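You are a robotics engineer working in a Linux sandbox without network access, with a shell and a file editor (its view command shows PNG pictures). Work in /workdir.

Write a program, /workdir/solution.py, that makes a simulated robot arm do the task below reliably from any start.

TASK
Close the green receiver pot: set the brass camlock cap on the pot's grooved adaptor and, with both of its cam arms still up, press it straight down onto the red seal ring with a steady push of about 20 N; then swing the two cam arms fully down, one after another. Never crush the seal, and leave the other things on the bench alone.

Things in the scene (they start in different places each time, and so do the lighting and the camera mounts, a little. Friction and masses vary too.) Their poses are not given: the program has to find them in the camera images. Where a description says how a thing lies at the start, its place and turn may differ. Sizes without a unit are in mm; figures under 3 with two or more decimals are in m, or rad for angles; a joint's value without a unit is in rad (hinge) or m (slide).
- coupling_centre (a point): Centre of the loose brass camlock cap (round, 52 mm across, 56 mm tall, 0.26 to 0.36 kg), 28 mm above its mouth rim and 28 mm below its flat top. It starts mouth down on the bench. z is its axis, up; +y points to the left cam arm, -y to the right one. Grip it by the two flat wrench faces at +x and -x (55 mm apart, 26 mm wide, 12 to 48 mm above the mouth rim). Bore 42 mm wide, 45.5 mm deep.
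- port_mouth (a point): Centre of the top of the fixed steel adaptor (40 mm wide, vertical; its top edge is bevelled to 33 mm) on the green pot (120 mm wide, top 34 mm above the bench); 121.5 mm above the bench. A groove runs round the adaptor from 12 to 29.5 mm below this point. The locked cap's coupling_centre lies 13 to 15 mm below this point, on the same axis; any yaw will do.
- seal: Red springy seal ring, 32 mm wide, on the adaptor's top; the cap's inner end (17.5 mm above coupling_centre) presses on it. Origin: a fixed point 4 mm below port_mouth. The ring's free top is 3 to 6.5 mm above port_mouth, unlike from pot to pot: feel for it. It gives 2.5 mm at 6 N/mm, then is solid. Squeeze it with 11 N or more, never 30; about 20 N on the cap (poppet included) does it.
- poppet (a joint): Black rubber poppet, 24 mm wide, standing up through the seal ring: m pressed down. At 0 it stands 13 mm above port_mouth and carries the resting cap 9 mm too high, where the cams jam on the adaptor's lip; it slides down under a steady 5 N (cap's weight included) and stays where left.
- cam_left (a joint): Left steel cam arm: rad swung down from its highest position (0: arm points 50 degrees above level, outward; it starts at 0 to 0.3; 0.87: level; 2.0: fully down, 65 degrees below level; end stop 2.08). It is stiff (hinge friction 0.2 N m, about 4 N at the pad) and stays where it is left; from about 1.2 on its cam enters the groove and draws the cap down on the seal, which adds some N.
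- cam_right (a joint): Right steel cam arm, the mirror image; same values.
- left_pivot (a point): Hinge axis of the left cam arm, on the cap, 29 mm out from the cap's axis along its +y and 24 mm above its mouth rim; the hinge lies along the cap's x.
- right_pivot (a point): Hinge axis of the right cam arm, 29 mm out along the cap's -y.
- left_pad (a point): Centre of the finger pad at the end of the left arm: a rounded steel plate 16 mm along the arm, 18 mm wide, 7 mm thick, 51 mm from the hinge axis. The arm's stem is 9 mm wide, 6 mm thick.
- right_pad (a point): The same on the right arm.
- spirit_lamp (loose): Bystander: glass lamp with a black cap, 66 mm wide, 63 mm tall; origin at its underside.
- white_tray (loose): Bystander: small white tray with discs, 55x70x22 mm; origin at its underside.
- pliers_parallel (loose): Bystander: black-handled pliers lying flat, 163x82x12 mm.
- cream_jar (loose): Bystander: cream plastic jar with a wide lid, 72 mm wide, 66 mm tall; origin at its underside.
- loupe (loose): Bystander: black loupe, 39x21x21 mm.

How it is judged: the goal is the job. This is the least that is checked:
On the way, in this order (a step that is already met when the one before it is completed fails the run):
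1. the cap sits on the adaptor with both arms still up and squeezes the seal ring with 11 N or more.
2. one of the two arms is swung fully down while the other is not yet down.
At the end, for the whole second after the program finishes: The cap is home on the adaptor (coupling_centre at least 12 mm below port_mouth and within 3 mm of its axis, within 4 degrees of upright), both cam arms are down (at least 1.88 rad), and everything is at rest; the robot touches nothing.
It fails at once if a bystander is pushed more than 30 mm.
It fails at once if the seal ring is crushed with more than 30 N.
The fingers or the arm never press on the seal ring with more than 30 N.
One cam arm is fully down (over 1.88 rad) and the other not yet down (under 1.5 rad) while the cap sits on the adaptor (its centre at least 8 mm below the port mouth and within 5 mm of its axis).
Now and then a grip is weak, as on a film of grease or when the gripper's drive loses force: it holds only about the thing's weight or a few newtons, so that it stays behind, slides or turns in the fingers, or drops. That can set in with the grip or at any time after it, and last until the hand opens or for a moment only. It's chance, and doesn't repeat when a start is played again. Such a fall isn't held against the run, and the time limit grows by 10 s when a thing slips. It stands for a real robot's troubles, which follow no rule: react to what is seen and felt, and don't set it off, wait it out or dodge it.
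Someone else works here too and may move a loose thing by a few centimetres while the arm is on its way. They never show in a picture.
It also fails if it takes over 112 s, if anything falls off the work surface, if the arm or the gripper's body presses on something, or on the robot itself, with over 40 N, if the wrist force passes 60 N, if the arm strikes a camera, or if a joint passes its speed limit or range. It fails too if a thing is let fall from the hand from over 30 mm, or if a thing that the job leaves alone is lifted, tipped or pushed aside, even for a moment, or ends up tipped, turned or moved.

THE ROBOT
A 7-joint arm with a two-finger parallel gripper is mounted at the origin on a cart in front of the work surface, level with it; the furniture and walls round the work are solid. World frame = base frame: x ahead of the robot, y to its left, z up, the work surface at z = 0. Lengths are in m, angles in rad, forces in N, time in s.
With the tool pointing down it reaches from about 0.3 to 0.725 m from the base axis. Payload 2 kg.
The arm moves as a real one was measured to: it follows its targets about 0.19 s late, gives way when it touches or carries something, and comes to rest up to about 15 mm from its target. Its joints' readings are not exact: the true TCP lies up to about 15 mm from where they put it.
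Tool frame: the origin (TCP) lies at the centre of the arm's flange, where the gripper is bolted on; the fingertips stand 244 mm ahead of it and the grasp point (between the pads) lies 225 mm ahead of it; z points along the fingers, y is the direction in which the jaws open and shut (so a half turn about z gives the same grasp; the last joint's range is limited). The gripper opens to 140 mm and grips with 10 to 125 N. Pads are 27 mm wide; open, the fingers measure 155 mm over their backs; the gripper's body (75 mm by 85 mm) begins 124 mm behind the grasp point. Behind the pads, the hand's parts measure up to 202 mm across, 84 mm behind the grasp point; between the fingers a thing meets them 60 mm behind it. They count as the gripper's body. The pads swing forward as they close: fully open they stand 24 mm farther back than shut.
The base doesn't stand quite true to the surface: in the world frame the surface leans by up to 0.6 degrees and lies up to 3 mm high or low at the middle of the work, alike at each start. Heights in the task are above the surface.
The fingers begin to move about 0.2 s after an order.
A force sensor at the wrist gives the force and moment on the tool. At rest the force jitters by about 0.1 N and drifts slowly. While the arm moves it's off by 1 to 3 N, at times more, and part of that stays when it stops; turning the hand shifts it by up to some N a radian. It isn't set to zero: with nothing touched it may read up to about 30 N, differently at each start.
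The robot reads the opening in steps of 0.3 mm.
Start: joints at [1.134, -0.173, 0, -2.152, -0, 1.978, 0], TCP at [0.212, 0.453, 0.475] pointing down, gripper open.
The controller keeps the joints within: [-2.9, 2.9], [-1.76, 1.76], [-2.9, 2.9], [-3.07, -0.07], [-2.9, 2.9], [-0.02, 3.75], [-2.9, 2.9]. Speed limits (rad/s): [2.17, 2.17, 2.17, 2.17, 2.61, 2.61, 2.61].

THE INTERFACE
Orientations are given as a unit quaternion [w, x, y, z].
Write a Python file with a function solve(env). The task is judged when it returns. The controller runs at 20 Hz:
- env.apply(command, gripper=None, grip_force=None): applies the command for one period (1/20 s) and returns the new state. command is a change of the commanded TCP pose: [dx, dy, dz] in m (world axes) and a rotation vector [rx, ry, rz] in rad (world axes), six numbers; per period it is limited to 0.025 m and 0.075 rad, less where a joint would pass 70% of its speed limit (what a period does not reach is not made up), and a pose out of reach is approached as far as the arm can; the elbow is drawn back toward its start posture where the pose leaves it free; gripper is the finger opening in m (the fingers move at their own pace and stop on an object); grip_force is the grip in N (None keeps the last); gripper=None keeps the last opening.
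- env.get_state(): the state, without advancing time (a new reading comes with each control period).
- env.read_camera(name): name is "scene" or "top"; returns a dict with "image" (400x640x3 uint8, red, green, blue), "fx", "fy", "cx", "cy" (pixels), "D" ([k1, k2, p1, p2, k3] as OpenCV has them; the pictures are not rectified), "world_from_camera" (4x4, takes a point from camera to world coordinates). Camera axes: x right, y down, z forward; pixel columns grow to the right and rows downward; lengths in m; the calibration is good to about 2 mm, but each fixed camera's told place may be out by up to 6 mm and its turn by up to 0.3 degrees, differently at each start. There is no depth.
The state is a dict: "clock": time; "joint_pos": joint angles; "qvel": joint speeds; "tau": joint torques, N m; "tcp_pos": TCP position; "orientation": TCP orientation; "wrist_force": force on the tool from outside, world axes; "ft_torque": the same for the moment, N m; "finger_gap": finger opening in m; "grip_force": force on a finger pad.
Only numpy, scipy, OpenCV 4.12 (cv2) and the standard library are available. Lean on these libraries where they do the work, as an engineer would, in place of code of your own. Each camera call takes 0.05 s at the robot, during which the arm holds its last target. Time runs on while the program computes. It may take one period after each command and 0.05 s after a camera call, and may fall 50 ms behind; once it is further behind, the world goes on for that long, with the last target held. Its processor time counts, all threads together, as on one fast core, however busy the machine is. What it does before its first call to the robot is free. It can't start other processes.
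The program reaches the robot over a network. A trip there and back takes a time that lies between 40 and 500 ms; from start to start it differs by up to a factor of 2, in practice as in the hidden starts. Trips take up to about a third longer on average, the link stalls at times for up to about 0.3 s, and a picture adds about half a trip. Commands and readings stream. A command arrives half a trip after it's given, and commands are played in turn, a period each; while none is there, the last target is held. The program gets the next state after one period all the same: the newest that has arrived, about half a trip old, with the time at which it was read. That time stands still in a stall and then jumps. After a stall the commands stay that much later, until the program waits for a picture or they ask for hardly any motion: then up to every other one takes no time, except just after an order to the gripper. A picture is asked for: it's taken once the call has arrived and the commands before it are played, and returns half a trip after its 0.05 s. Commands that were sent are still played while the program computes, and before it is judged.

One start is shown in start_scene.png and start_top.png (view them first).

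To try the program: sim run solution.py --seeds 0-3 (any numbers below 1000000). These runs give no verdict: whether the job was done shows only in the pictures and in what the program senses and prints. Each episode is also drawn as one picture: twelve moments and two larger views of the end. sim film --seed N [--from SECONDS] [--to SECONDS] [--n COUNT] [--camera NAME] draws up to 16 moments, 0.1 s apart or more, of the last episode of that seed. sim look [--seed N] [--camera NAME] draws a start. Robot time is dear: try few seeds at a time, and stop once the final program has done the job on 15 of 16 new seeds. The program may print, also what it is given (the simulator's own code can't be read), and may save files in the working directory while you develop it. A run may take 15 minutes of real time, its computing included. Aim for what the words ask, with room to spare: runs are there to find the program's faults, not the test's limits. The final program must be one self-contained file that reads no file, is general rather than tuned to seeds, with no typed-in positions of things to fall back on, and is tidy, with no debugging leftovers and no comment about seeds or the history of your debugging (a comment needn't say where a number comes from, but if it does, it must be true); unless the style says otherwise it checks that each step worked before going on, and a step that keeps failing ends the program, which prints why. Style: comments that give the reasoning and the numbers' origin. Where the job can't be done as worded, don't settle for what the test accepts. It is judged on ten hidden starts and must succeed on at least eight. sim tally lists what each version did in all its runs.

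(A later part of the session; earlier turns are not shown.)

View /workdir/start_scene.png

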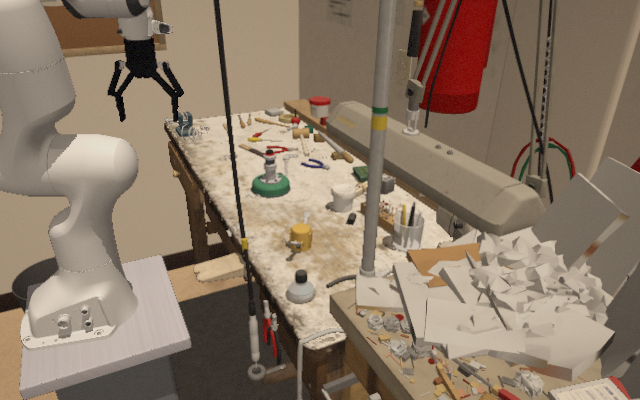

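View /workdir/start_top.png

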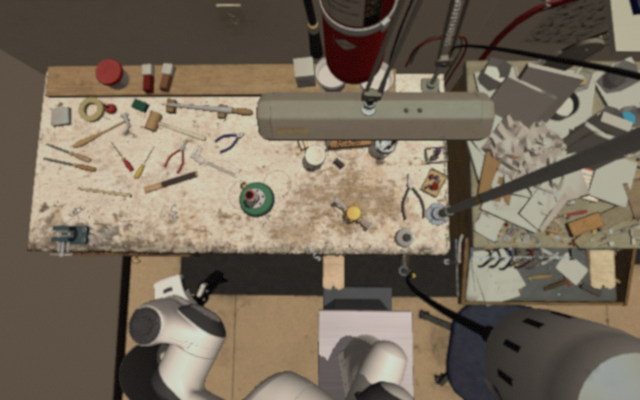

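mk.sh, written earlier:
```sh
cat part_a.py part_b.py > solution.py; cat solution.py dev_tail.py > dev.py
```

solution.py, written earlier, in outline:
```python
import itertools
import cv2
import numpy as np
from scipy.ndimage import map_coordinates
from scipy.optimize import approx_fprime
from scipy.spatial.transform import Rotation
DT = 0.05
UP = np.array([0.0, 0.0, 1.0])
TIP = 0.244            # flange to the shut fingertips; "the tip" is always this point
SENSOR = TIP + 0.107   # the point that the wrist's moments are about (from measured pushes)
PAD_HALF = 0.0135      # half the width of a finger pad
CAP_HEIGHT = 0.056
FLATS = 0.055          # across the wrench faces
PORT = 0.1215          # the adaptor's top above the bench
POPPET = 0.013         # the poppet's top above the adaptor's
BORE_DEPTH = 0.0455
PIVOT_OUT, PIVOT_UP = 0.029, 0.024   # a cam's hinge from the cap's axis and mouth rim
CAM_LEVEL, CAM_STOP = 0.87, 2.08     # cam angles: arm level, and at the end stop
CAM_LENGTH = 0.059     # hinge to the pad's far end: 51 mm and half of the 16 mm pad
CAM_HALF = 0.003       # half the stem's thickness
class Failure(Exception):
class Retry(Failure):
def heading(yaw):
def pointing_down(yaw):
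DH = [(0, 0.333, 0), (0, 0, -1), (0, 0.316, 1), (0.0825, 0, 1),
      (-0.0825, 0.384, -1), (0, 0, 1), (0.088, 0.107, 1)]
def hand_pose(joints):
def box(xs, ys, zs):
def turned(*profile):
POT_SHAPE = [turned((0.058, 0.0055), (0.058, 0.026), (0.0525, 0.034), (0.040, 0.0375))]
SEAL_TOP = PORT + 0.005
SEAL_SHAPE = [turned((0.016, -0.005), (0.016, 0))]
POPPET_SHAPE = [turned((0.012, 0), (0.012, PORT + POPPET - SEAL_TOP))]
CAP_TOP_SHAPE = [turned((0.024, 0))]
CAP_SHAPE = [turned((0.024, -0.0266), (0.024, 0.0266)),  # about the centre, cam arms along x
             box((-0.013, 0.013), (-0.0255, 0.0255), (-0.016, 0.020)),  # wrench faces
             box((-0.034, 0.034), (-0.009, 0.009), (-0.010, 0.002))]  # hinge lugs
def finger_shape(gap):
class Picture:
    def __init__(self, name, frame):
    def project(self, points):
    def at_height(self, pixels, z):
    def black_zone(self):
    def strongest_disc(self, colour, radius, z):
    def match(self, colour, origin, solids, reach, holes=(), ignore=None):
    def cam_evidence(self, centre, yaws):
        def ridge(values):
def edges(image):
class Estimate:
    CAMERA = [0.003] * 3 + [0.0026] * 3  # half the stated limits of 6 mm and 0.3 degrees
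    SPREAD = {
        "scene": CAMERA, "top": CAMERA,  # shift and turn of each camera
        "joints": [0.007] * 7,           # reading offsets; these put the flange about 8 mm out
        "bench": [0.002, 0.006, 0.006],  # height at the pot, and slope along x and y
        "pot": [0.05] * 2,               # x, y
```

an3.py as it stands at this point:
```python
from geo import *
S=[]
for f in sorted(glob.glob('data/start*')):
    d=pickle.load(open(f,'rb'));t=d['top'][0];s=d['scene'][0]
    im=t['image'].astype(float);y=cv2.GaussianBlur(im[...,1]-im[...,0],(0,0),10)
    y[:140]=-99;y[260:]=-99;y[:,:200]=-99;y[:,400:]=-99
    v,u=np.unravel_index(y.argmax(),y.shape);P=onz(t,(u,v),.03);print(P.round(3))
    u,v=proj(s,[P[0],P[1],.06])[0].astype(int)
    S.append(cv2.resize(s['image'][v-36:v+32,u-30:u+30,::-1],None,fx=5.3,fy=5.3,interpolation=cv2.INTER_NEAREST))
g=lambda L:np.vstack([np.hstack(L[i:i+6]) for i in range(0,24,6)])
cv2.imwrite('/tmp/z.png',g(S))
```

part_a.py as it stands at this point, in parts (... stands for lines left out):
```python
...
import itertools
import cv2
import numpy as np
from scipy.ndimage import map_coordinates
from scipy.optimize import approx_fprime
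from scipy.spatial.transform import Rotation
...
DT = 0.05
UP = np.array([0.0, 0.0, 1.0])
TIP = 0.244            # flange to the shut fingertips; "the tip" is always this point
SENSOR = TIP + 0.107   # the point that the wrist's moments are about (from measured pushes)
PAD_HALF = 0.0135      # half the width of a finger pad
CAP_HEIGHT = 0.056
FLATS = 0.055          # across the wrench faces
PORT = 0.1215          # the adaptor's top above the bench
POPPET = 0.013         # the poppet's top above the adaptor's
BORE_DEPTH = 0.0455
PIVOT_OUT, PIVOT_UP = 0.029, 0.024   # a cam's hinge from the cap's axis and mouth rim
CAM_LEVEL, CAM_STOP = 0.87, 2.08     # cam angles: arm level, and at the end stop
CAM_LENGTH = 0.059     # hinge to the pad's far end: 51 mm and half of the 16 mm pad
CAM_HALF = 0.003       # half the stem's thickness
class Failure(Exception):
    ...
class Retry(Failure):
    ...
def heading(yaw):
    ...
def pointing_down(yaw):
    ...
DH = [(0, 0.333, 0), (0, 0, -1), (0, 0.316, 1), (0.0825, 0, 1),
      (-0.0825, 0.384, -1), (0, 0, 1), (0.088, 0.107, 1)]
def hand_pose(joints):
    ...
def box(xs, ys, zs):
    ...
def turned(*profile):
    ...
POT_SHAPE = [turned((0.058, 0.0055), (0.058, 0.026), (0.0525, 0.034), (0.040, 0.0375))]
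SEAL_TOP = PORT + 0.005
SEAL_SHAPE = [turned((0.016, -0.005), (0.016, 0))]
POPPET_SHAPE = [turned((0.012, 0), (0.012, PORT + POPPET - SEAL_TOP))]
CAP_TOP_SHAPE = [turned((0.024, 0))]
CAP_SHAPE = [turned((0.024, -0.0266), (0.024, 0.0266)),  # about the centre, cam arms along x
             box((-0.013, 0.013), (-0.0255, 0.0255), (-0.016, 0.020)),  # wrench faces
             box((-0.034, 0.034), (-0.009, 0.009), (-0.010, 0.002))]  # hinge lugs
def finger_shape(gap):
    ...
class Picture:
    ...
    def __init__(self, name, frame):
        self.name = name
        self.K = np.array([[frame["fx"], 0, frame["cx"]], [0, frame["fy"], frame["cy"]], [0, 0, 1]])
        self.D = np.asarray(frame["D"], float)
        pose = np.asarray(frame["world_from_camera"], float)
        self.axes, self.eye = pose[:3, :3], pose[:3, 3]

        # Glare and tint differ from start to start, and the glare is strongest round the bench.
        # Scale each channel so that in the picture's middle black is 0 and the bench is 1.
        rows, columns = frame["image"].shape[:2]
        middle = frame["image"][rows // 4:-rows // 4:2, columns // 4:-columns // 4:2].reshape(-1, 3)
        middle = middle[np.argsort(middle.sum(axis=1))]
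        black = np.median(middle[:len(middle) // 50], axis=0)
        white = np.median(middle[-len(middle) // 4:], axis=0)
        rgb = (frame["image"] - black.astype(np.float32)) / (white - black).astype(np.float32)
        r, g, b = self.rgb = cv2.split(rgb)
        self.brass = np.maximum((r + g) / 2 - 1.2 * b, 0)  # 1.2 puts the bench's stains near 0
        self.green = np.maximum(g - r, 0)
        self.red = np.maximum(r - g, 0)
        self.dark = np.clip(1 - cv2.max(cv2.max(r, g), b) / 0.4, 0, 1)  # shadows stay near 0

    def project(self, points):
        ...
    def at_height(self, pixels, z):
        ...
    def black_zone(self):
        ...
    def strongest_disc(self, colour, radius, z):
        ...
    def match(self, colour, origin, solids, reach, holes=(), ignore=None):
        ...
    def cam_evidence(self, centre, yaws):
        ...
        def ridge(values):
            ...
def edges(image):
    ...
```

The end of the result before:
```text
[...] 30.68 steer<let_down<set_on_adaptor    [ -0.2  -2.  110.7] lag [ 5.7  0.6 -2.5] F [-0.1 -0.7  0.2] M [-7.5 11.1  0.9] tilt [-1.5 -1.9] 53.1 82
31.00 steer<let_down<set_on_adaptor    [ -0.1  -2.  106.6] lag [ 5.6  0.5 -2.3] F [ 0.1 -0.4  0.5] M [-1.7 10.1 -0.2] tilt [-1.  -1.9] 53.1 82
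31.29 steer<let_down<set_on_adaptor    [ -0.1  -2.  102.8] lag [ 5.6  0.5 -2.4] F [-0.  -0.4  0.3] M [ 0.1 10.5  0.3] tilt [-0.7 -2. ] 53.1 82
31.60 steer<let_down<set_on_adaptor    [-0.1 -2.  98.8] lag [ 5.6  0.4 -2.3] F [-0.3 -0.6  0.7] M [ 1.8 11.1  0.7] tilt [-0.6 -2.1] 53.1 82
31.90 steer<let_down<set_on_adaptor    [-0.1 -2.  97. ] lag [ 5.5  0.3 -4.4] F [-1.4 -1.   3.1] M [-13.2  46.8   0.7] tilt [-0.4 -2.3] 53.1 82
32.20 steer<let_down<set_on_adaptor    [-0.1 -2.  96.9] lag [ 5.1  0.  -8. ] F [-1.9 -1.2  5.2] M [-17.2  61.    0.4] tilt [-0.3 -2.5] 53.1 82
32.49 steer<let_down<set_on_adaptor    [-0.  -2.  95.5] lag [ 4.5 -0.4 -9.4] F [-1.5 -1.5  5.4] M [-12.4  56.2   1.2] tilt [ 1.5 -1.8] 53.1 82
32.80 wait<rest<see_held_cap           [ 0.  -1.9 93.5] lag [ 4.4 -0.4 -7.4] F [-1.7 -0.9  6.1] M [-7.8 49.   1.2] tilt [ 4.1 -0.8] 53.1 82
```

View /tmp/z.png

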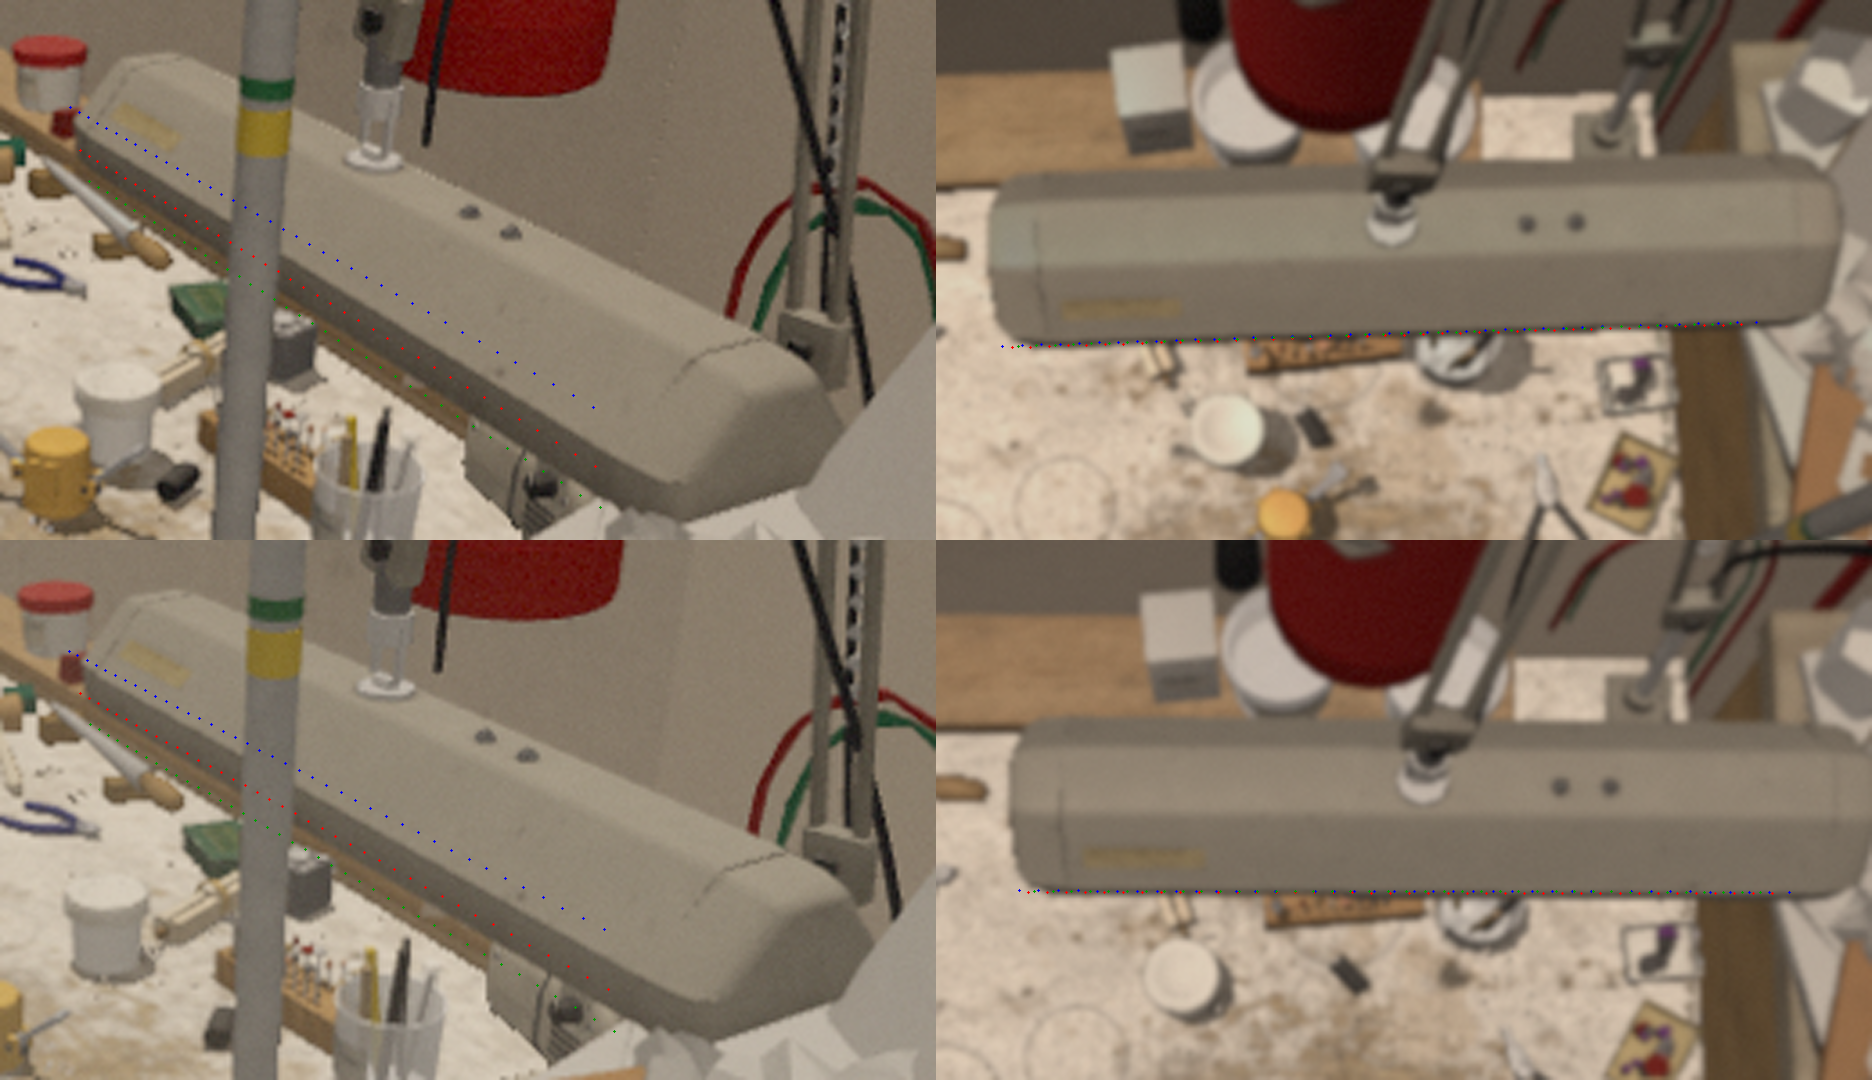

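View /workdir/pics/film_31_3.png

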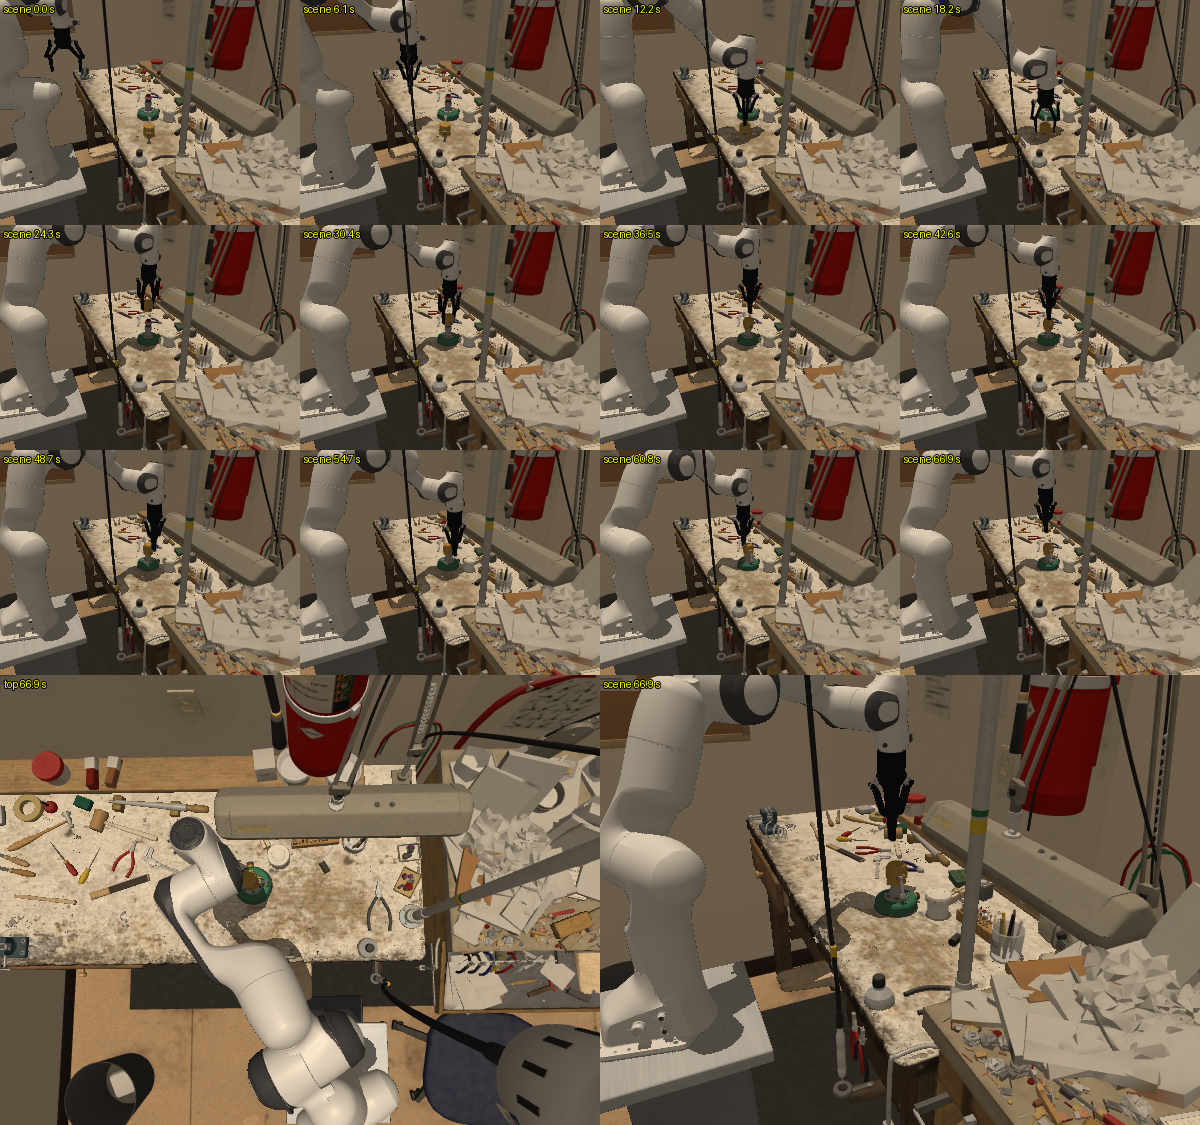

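```bash
cd /workdir; cat > cal.py <<'E'
import pickle,glob,sys,numpy as np
from solution import *
np.set_printoptions(precision=1,suppress=True,linewidth=220)
e=Estimate();M=[]
for f in sorted(glob.glob('data/run_*'))[1:]:
    log,pics,U=pickle.load(open(f,'rb'))
    ld=[i for i,s in enumerate(log) if 'let_down' in s['where']]
    if not ld: continue
    tp=lambda s:hand_pose(s['joint_pos'])[0]
    g=[i for i,s in enumerate(log[:ld[0]]) if s['where'].startswith('fingers<pick')][-1]
    e.x=log[ld[0]]['x']
    pc=[i for i in ld if log[i]['wrist_force'][2]-log[i]['zero'][2]>3.3 and (e.pot(PORT)-e.held(log[i]['joint_pos'],0))[2]>.02]
    if not pc: continue
    pc=pc[0];d=tp(log[pc])-tp(log[g])
    t=[i for i,s in enumerate(log[:g]) if s['where'].startswith('wait<rest<lower')][-1]
    print(f[-11:],'d',d[:2]*1e3,'dz %.1f'%(d[2]*1e3-89),'touch',tp(log[t])*1e3-[0,0,56],'depth at poppet %.1f'%((e.pot(PORT)-e.held(log[pc]['joint_pos'],0))[2]*1e3),e['bench']*1e3,U[-1])
    M.append(np.r_[d[:2],d[2]-.089])
M=np.array(M);c=np.linalg.lstsq(M[:,:2],M[:,2],rcond=None)[0];print(c*1e3,(M[:,2]-M[:,:2]@c)*1e3)
E
python3 cal.py; sim run dev.py --seeds 5-10 | grep -v drawn
```

```text
448_349.pkl d [-53.9 241.4] dz 2.1 touch [504.8 108.7  -0.7] depth at poppet 31.7 [-0.3 -3.   3.5] set_on_ada[-2.1  0.4]
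597_259.pkl d [ 94.8 163.7] dz 1.9 touch [504.3  85.5  -0.9] depth at poppet 31.2 [-1.1 -0.4  3.8] set_on_ada[0.1 1.6]
533_313.pkl d [-12.6 249.1] dz 4.9 touch [553.1  58.6  -0.9] depth at poppet 29.7 [-1.1 -0.5  6.3] set_on_ada[-0.3  2.3]
[ 1.2 13.8] [-1.2 -0.5  1.5]
seed 5: ran (32.62 s, 0.07 s of it while the program computed)
  peaks (forces smoothed over 0.04 s; joint_speed as a share of its limit): {'wrist_N': 9.32, 'joint_speed': 0.43}
  printed:
      0.6 s  cap at [0.452 0.146], cams along 88 deg
     15.7 s  cap in hand
     19.6 s  the cap is not seen in the hand; looking again
     25.3 s  the cap is not seen standing on the bench; looking again
     26.7 s  the cap is not seen standing on the bench; looking again
     28.1 s  the cap is not seen standing on the bench; looking again
     29.5 s  the cap is not seen standing on the bench; looking again
     30.9 s  stopped: the cap could not be brought to the pot
    566_299 find_pot[ 0.1 -1.2] find_pot[ 0.2 -0. ] find_pot[-0.4  0.5] find_cap[-1.  -0.1] find_cap[1.  0.7] check_cap_[0.2 0. ] see_finger[-2.7  0.2] pick_up[0.8] see_finger[0.1 0.1] see_finger[0.  0.4] check_cap_[ 0.4 -0. ] pick_up[0.6] pick_up[0. 0.] see_finger[0.2 0.2] see_held_c[-0.1 -0.1] see_finger[-0.4 -0.1] see_held_c[-5.9  0.1]REFUSED see_held_c[-5.9  0.1]REFUSED find_cap[-1.3 -2. ] find_cap[-1.3 -2.1] find_cap[-1.3 -2. ] find_cap[-1.3 -2. ]
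    joints [ 3.9 -1.1  3.5 -2.6  4.3 -3.3 -0. ] bench [-0.7  1.   4.3] hold [  0.1  -0.  -20.9]
seed 6: ran (101.84 s, 0.12 s of it while the program computed)
  peaks (forces smoothed over 0.04 s; joint_speed as a share of its limit): {'wrist_N': 9.12, 'joint_speed': 0.64}
  printed:
      0.5 s  cap at [0.549 0.159], cams along 128 deg
     15.5 s  the cap slid 6 mm in the fingers; looking again
     21.3 s  cap at [0.544 0.153], cams along 128 deg
     35.5 s  the cap slid 6 mm in the fingers; looking again
     40.8 s  cap at [0.534 0.147], cams along 126 deg
     55.6 s  the cap slid 7 mm in the fingers; looking again
     60.9 s  cap at [0.528 0.143], cams along 124 deg
     75.3 s  the cap slid 6 mm in the fingers; looking again
     80.6 s  cap at [0.521 0.14 ], cams along 122 deg
     94.7 s  the cap slid 6 mm in the fingers; looking again
    100.1 s  stopped: the cap could not be brought to the pot
    450_314 find_pot[-1.5 -1.7] find_pot[0.2 0. ] find_pot[-0.9 -1.3] find_cap[-0.8 -0.6] find_cap[0.3 0.3] check_cap_[0.1 0.1] see_finger[-2.7 -0.7] pick_up[-0.2] see_finger[-0.1  0.1] see_finger[0.1 0.2] check_cap_[0.1 0.2] pick_up[1.9] pick_up[-0.  0.] see_finger[0.1 0.1] see_held_c[-0.6  1.6]REFUSED see_held_c[-0.6  1.6] find_cap[1.2 0.7] find_cap[ 0. -0.] check_cap_[0. 0.] see_finger[-0.2 -0.1] pick_up[0.1] see_finger[-0.1  0.1] see_finger[0.1 0.1] check_cap_[-1.   0.8] pick_up[5.8] pick_up[0. 0.] see_finger[0.2 0. ] see_held_c[-0.7  1.7]REFUSED see_held_c[-0.7  1.7] find_cap[-0.4  0.9] find_cap[ 0.2 -0. ] check_cap_[0. 0.] see_finger[-0.2 -0.1] pick_up[0.2] see_finger[-0.1 -0. ] see_finger[0.1 0. ] check_cap_[ 1.1 -0.2] pick_up[0.4] pick_up[-0.  0.] see_finger[0.2 0. ] see_held_c[-1.3  1.8]REFUSED see_held_c[-1.3  1.8] find_cap[ 0.9 -0.6] find_cap[0.2 0. ] check_cap_[0. 0.] see_finger[-0.1 -0.1] pick_up[0.1] see_finger[-0.1  0. ] see_finger[ 0.1 -0.1] check_cap_[-0.1  0.1] pick_up[2.2] pick_up[-0.  0.] see_finger[0.1 0. ] see_held_c[-1.6  1.6]REFUSED see_held_c[-1.6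  1.6] find_cap[-1.2 -1.3] find_cap[ 0.1 -0. ] check_cap_[-0.  0.] see_finger[-0.1 -0.1] pick_up[0.1] see_finger[-0.1 -0. ] see_finger[ 0. -0.] check_cap_[ 0.2 -0. ] pick_up[1.7] pick_up[0. 0.] see_finger[ 0.1 -0. ] see_held_c[-1.4  1.6]REFUSED see_held_c[-1.4  1.6]
    joints [ 4.9 -1.7  2.2 -1.8  6.5 -3.2 -0. ] bench [0.2 0.  3.7] hold [  5.1  -0.  -14.3]
seed 7: ran (106.89 s, 0.12 s of it while the program computed)
  peaks (forces smoothed over 0.04 s; joint_speed as a share of its limit): {'wrist_N': 9.5, 'joint_speed': 0.29}
  printed:
      0.7 s  cap at [0.512 0.251], cams along 18 deg
     16.5 s  the cap is not seen in the hand; looking again
     22.2 s  cap at [0.514 0.246], cams along 16 deg
     37.1 s  the cap is not seen in the hand; looking again
     42.8 s  cap at [0.512 0.242], cams along 16 deg
     58.3 s  the cap is not seen in the hand; looking again
     64.0 s  cap at [0.512 0.238], cams along 16 deg
     78.9 s  the cap is not seen in the hand; looking again
     84.5 s  cap at [0.511 0.233], cams along 14 deg
     99.4 s  the cap slid 8 mm in the fingers; looking again
    105.0 s  stopped: the cap could not be brought to the pot
    452_388 find_pot[-1.7  0.4] find_pot[-0.1 -0. ] find_pot[-0.8  0.4] find_cap[-0.6 -0.9] find_cap[0.2 0.4] check_cap_[0.1 0.2] see_finger[-2.6  0.2] pick_up[0.3] see_finger[-0.   0.1] see_finger[-0.1 -0.3] check_cap_[-0.4 -0. ] pick_up[-0.] pick_up[-0. -0.] see_finger[-0.   0.3] find_cap[ 1.  -1.3] find_cap[0.2 0.1] check_cap_[0.1 0.2] see_finger[ 0.  -0.1] pick_up[0.] see_finger[0.1 0.2] see_finger[-0.  -0.4] check_cap_[-0.5 -0. ] pick_up[0.1] pick_up[0. 0.] see_finger[-0. -0.] find_cap[-0.6 -0.9] find_cap[0.1 0.1] check_cap_[0.1 0.2] see_finger[ 0.  -0.2] pick_up[0.1] see_finger[0.  0.3] see_finger[-0.  -0.1] check_cap_[-0.3 -0.1] pick_up[0.4] pick_up[-0.  0.] see_finger[-0.   0.1] find_cap[ 0.8 -1. ] find_cap[0.1 0. ] check_cap_[0.  0.2] see_finger[-0.  -0.2] pick_up[0.1] see_finger[0.  0.3] see_finger[-0.1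 -0. ] check_cap_[-0.5 -0.1] pick_up[0.4] pick_up[0. 0.] see_finger[-0.  -0.2] find_cap[-0.9 -0.7] find_cap[0.1 0. ] check_cap_[0.  0.2] see_finger[-0.1 -0.2] pick_up[0.1] see_finger[0.  0.2] see_finger[-0.1 -0.3] check_cap_[-0.3 -0. ] pick_up[0.2] pick_up[-0. -0.] see_finger[-0.1  0. ] see_held_c[2.9 1.4]REFUSED see_held_c[2.9 1.4]
    joints [ 4.  -0.2  5.6 -3.3  0.8 -1.4 -0.1] bench [-0.7 -0.9  1.7] hold [  7.6   0.1 -13.6]
seed 8: ran (75.54 s, 0.13 s of it while the program computed)
  peaks (forces smoothed over 0.04 s; joint_speed as a share of its limit): {'wrist_N': 9.93, 'joint_speed': 0.61}; upsets: ['coupling was moved 16 mm at 2.4 s']
  printed:
      0.5 s  cap at [0.495 0.132], cams along 120 deg
      4.4 s  the cap has been moved; looking again
      6.6 s  cap at [0.504 0.145], cams along 122 deg
     20.7 s  the cap slid 10 mm in the fingers; looking again
     26.0 s  cap at [0.495 0.142], cams along 120 deg
     37.4 s  the cap has been moved; looking again
     40.2 s  cap at [0.496 0.142], cams along 120 deg
     54.4 s  the cap slid 9 mm in the fingers; looking again
     59.7 s  cap at [0.488 0.14 ], cams along 120 deg
     71.1 s  the cap has been moved; looking again
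     73.8 s  stopped: the cap could not be brought to the pot
    476_313 find_pot[-1.2 -0.2] find_pot[ 0.1 -0.1] find_pot[1.2 0.2] find_cap[0.8 0. ] find_cap[0.8 0.1] find_cap[0.  0.1] find_cap[0.1 0.3] check_cap_[-0.   0.2] see_finger[-1.9 -0.1] pick_up[0.6] see_finger[0.  0.2] see_finger[0.4 0.2] check_cap_[-1.5  0.7] pick_up[6.5] pick_up[-0.  0.] see_finger[ 0.1 -0.1] see_held_c[-2.5  2.5]REFUSED see_held_c[-2.5  2.5] find_cap[ 1.  -0.3] find_cap[ 0.3 -0.1] check_cap_[0.2 0. ] see_finger[-0.2 -0.2] pick_up[-0.1] see_finger[-0.  0.] see_finger[0.1 0.1] find_cap[ 1.  -0.5] find_cap[ 0.3 -0.1] check_cap_[0.1 0.1] see_finger[-0.2 -0.1] pick_up[0.] see_finger[-0.  0.] see_finger[0.1 0.1] check_cap_[-1.2  0.6] pick_up[5.] pick_up[ 0. -0.] see_finger[ 0.1 -0. ] see_held_c[-2.4  2.2]REFUSED see_held_c[-2.4  2.2] find_cap[ 1.7 -1.1] find_cap[ 0.3 -0.1] check_cap_[0.1 0.1] see_finger[-0.  -0.1] pick_up[0.] see_finger[-0.   0.1] see_finger[0.1 0.1]
    joints [ 2.7 -2.5 -0.9 -2.6  6.2 -3.4 -0.1] bench [-0.2 -1.5  2. ] hold [  9.8  -0.1 -11.3]
seed 9: ran (85.84 s, 0.12 s of it while the program computed)
  peaks (forces smoothed over 0.04 s; joint_speed as a share of its limit): {'wrist_N': 19.18, 'joint_speed': 0.28}; upsets: ['coupling was moved 22 mm at 3.0 s']
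  printed:
      0.7 s  cap at [0.586 0.087], cams along 16 deg
      4.8 s  the cap has been moved; looking again
      7.6 s  cap at [0.567 0.077], cams along 16 deg
     19.9 s  the cap has been moved; looking again
     23.0 s  cap at [0.57  0.075], cams along 16 deg
     38.6 s  cap in hand
     51.5 s  cap on the adaptor
     62.6 s  pressed with 18.8 N; the cap is 10.3 mm below its rest
     71.2 s  cam arm swung to 2.24 rad, held by 13.7 N
     81.5 s  cam arm swung to 2.07 rad, held by 10.6 N
     83.9 s  pot closed
    507_379 find_pot[-0.7  0.1] find_pot[0.1 0.1] find_pot[-3.4 -1.2] find_cap[ 0.1 -0.4] find_cap[1. 1.] find_cap[0.8 1.8] find_cap[0.2 0.1] check_cap_[0. 0.] see_finger[-2.8 -1. ] pick_up[-1.] see_finger[ 0.1 -0.1] see_finger[ 0. -0.] find_cap[1.4 0.9] find_cap[0.1 0.2] check_cap_[0.1 0.1] see_finger[-0.1  0. ] pick_up[-0.] see_finger[ 0.  -0.1] see_finger[0.  0.3] check_cap_[ 1.4 -0.1] pick_up[-1.5] pick_up[-0. -0.] see_finger[ 0.  -0.2] see_held_c[-0.3  0.6] see_finger[ 0.5 -0. ] see_held_c[ 0. -0.] see_finger[0.4 0. ] see_held_c[0.2 0. ] set_on_ada[-0.4  0.6]
    joints [ 3.9 -2.   3.7 -4.2  2.6 -3.8  0. ] bench [-0.1 -3.   5.2] hold [  0.6   0.1 -21.7]
seed 10: ran (82.48 s, 0.05 s of it while the program computed)
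  peaks (forces smoothed over 0.04 s; joint_speed as a share of its limit): {'wrist_N': 19.21, 'joint_speed': 0.44}
  printed:
      0.6 s  cap at [0.598 0.055], cams along 94 deg
     16.9 s  the cap is not seen in the hand; looking again
     22.5 s  cap at [0.597 0.052], cams along 94 deg
     37.4 s  cap in hand
     49.0 s  cap on the adaptor
     60.0 s  pressed with 19.1 N; the cap is 11.2 mm below its rest
     68.7 s  cam arm swung to 2.24 rad, held by 13.0 N
     78.5 s  cam arm swung to 2.08 rad, held by 10.2 N
     80.8 s  pot closed
    573_261 find_pot[-1.6 -1.8] find_pot[ 0.1 -0.3] find_pot[ 0.5 -1.5] find_cap[-1.5 -0.6] find_cap[0.9 0.6] check_cap_[0.2 0.2] see_finger[-2.8 -1.2] pick_up[-0.] see_finger[-0.1 -0. ] see_finger[0.1 0.4] check_cap_[1.1 0.2] pick_up[-0.6] pick_up[ 0. -0.] see_finger[0.  0.1] see_held_c[-5.1  0.1]REFUSED see_held_c[-5.1  0.1]REFUSED find_cap[-0.3 -0.8] find_cap[0.2 0.1] check_cap_[0.1 0.2] see_finger[ 0.  -0.1] pick_up[-0.] see_finger[-0.1 -0.1] see_finger[0.  0.3] check_cap_[0.7 0.1] pick_up[0.4] pick_up[-0. -0.] see_finger[-0.   0.1] see_held_c[-0.   0.4] see_finger[ 0.5 -0.3] see_held_c[-0.6 -0. ] see_finger[ 0.5 -0.1] see_held_c[0.1 0.1] set_on_ada[-0.8  0.6]
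    joints [ 3.6 -2.7  2.7 -3.3  3.2 -4.   0.1] bench [-0.1 -4.   4.3] hold [ -0.4  -0.3 -20.8]
6 run
```

```bash
cd /workdir; cat > held.py <<'E'
import pickle,glob,sys,numpy as np
from solution import *
def held_pics():
    for f in sorted(glob.glob('data/run_*')):
        log,pics,U=pickle.load(open(f,'rb'));k=0
        for n,c,st,x in pics:
            if n=='scene' and .048<st['finger_gap']<.057 and k<3:
                k+=1;yield f[-11:-4],c,st,x,pics[0][1]
if __name__=='__main__':
  e=Estimate();o=[];o2=[]
  for tag,c,st,x,_ in held_pics():
    if len(sys.argv)>1 and not any(a in tag for a in sys.argv[1:]): continue
    e.x=x;p=Picture('scene',c);cen=e.apparent(p,e.held(st['joint_pos']));u=p.project(cen)[0]
    c0=u.astype(int)-[27,27];k=6;sl=np.s_[c0[1]:c0[1]+54,c0[0]:c0[0]+54]
    im=cv2.resize(c['image'][sl][...,::-1],None,fx=k,fy=k,interpolation=cv2.INTER_CUBIC)
    for z in (-.028,.028): cv2.polylines(im,[np.int32((p.project(cen+turned((.026,z)))-c0+.5)*k)],1,(255,0,0))
    cv2.putText(im,'%s %.0f'%(tag,st['clock']),(5,20),0,.6,(255,0,0),2)
    f=cv2.resize(np.uint8(np.clip(np.dstack([p.dark[sl]*255,p.brass[sl]*700,p.black_zone()[sl]*90]),0,255)),None,fx=k,fy=k,interpolation=0)
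    o.append(np.vstack([im,f]))
  o=o[:18];o+=[o[0]*0]*(-len(o)%6)
  cv2.imwrite('/tmp/z.png',np.vstack([np.hstack(o[i:i+6]) for i in range(0,len(o),6)]))
E
python3 held.py 566_299 450_314 452_388 476_313 573_261 507_379
```

View /tmp/z.png

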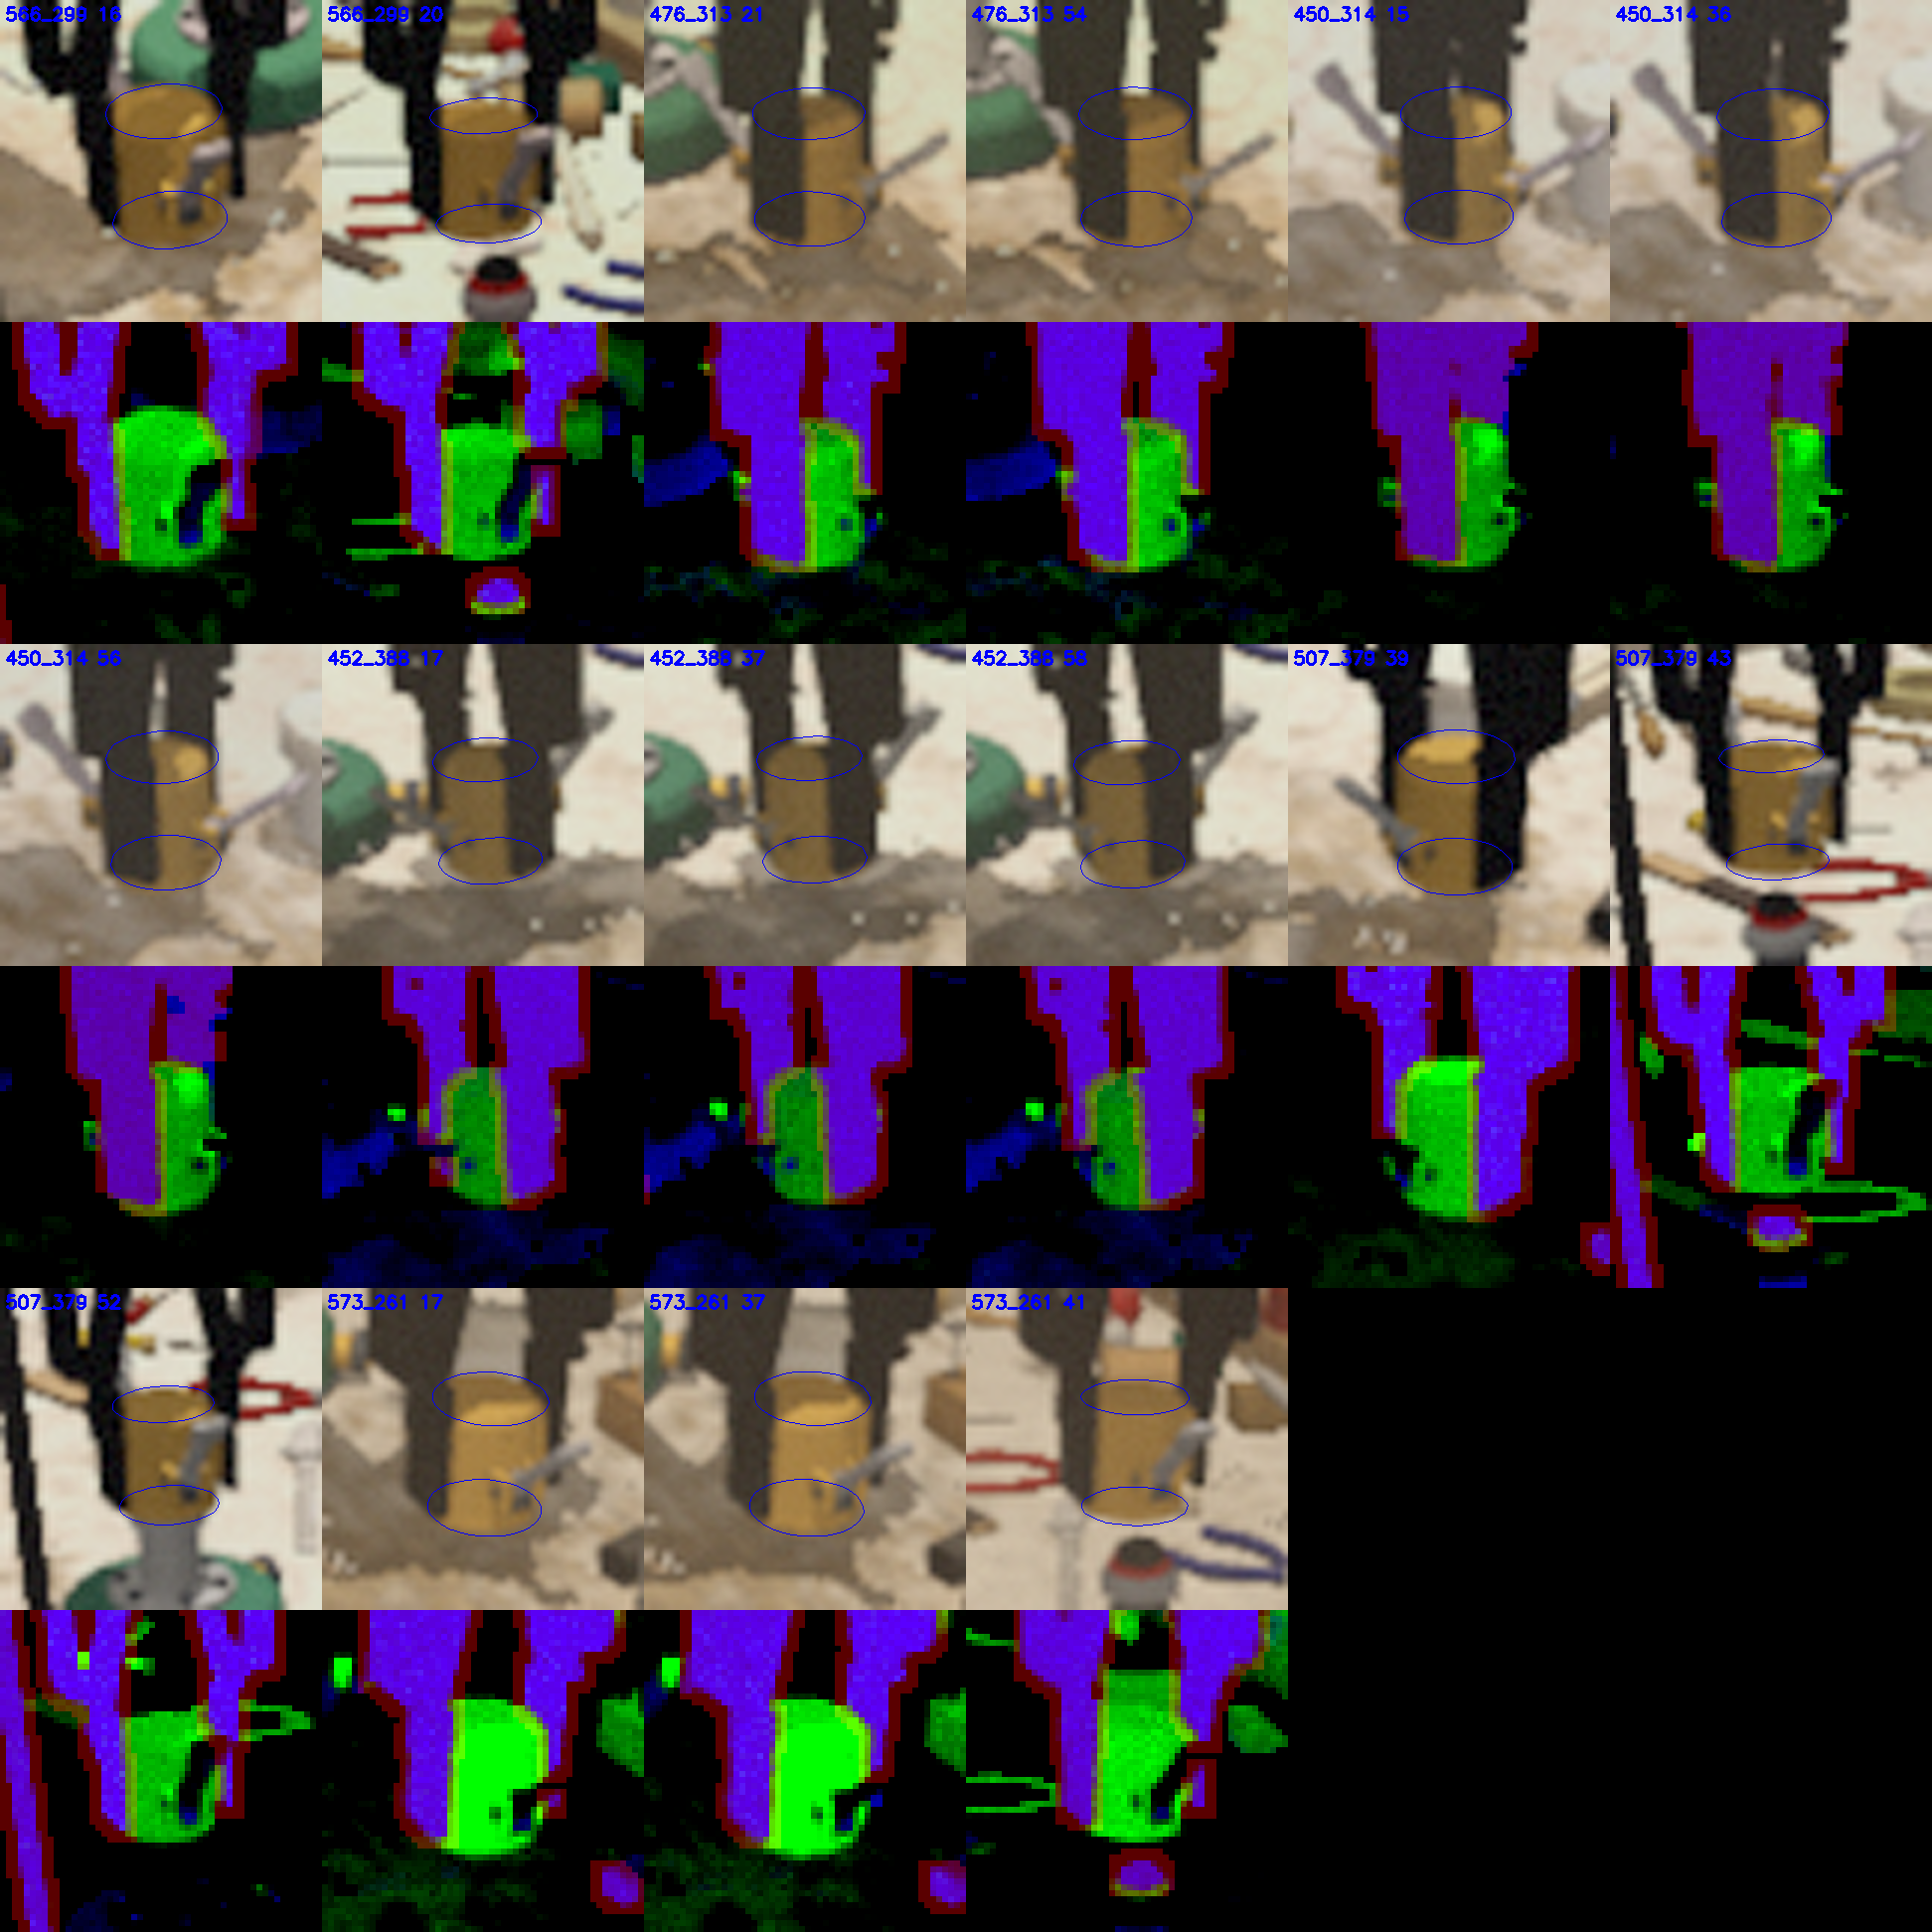

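```bash
cd /workdir; python3 - <<'E'
s=open('part_a.py').read()
def rep(a,b):
    global s
    assert a in s,a
    s=s.replace(a,b)
rep("        self.brass = np.maximum((r + g) / 2 - 1.2 * b, 0)  # 1.2 puts the bench's stains near 0\n",
"        # Yellow, with factors that put red tools and the bench's stains near 0.\n        self.brass = np.maximum(np.minimum((r + g) / 2, 1.25 * g) - 1.2 * b, 0)\n")
open('part_a.py','w').write(s)
E
sh mk.sh; cat > t_held.py <<'E'
import pickle,glob,sys,numpy as np
from solution import *
np.set_printoptions(precision=1,suppress=True,linewidth=220)
e=Estimate();RES={'held':[],'astride':[]}
def cam(side):
    R=Rotation.from_euler('y',-(CAM_LEVEL-.15)).as_matrix()
    return [(b@R.T+[PIVOT_OUT,0,-.004])*[side,1,1] for b in (box((-.006,.045),(-.0045,.0045),(-.004,.004)),box((.043,.059),(-.009,.009),(-.004,.004)))]
for f in sorted(glob.glob('data/run_*'))[1:]:
    log,pics,U=pickle.load(open(f,'rb'));clut=Picture('scene',pics[0][1]).black_zone();row=[]
    for n,c,st,x in pics[2:]:
        e.x=x;tip,R=e.hand(st['joint_pos']);g=st['finger_gap']
        if n!='scene' or g<.04 or (g>.06 and tip[2]>.03): continue
        kind='held' if g<.06 else 'astride';p=Picture(n,c)
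        cen=e.held(st['joint_pos']) if g<.06 else e.cap();T=Rotation.from_euler('z',np.arctan2(R[1,0],R[0,0])).as_matrix()
        v=p.eye-cen
        fing=[b@R.T+tip-cen for b in finger_shape(g)];arms=[b@T.T for s in(-1,1) for b in cam(s)]
        holes=[b for b in fing+arms if b.mean(0)[:2]@v[:2]>0]
        o=e.apparent(p,cen);uv,k=p.match(p.brass,o,[b@T.T for b in CAP_SHAPE],14,holes=holes,ignore=None)
        d=uv-p.project(o)[0] if uv is not None else np.array([99,99.]);RES[kind].append(np.r_[d,k*100]);row.append('%s%s%.0f'%(kind[0],d,k*100))
    print(f[-11:-4],' '.join(row))
for k,v in RES.items(): print(k,np.mean(v,0),np.std(v,0))
E
python3 t_held.py
```

```text
448_349 a[0. 0.]25 h[-0.2  0.6]20 h[ 0.1 -0.5]23 h[-0.3 -0. ]23
460_316 a[ 0.3 -0.4]25 h[-0.4  0.4]24 h[ 0.1 -0.4]29 h[-0.2 -0.1]28
597_259 a[0.4 0.2]21 h[-0.1  0.1]20 h[-0.9  0.1]18 h[0.  0.1]21
478_329 a[ 0.6 -0.1]19 h[-0.3  0.3]20 h[-0.6 -0.3]19 h[-0.1 -0.1]20
533_313 a[ 0.2 -0.1]22 h[-0.5  0.8]20 h[-0.9 -0.1]24 h[-0.3  0. ]24
566_299 a[ 0.3 -0.2]21 h[-0.5 -0.4]20 h[-1.  -0.1]22
476_313 a[ 0.7 -0. ]19 h[0.  0.9]19 a[0.3 0.1]20 a[ 0.2 -0.1]20 h[-0.   0.8]19 a[ 0.5 -0.1]20
450_314 a[ 0.4 -0.3]19 h[-0.1  1. ]17 a[ 0.4 -0.3]19 h[0.1 0.9]17 a[ 0.7 -0.5]19 h[-0.2  0.9]16 a[ 0.5 -0.4]19 h[-0.2  0.8]17 a[ 0.2 -0.1]20 h[-0.2  0.6]17
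452_388 a[-0.3 -0.1]15 h[0.  0.3]12 a[-0.3 -0.1]16 h[-0.   0.5]12 a[-0.3 -0.1]15 h[0.  0.3]12 a[-0.3 -0.1]16 h[-0.   0.4]12 a[-0.4 -0.1]15 h[-0.1  0.4]12
507_379 a[ 0.1 -0.4]21 a[ 0.  -0.4]21 h[-0.2  0.2]22 h[-0.2 -0.2]21 h[-0.2 -0.2]21
573_261 a[0.2 0. ]28 h[-0.3  0.1]29 a[ 0.2 -0.1]28 h[-0.2  0.1]30 h[-0.  -0.4]24 h[ 0.1 -0.1]28
held [-0.2  0.2 20.3] [0.3 0.4 4.9]
astride [ 0.2 -0.1 20.2] [0.3 0.2 3.5]
```

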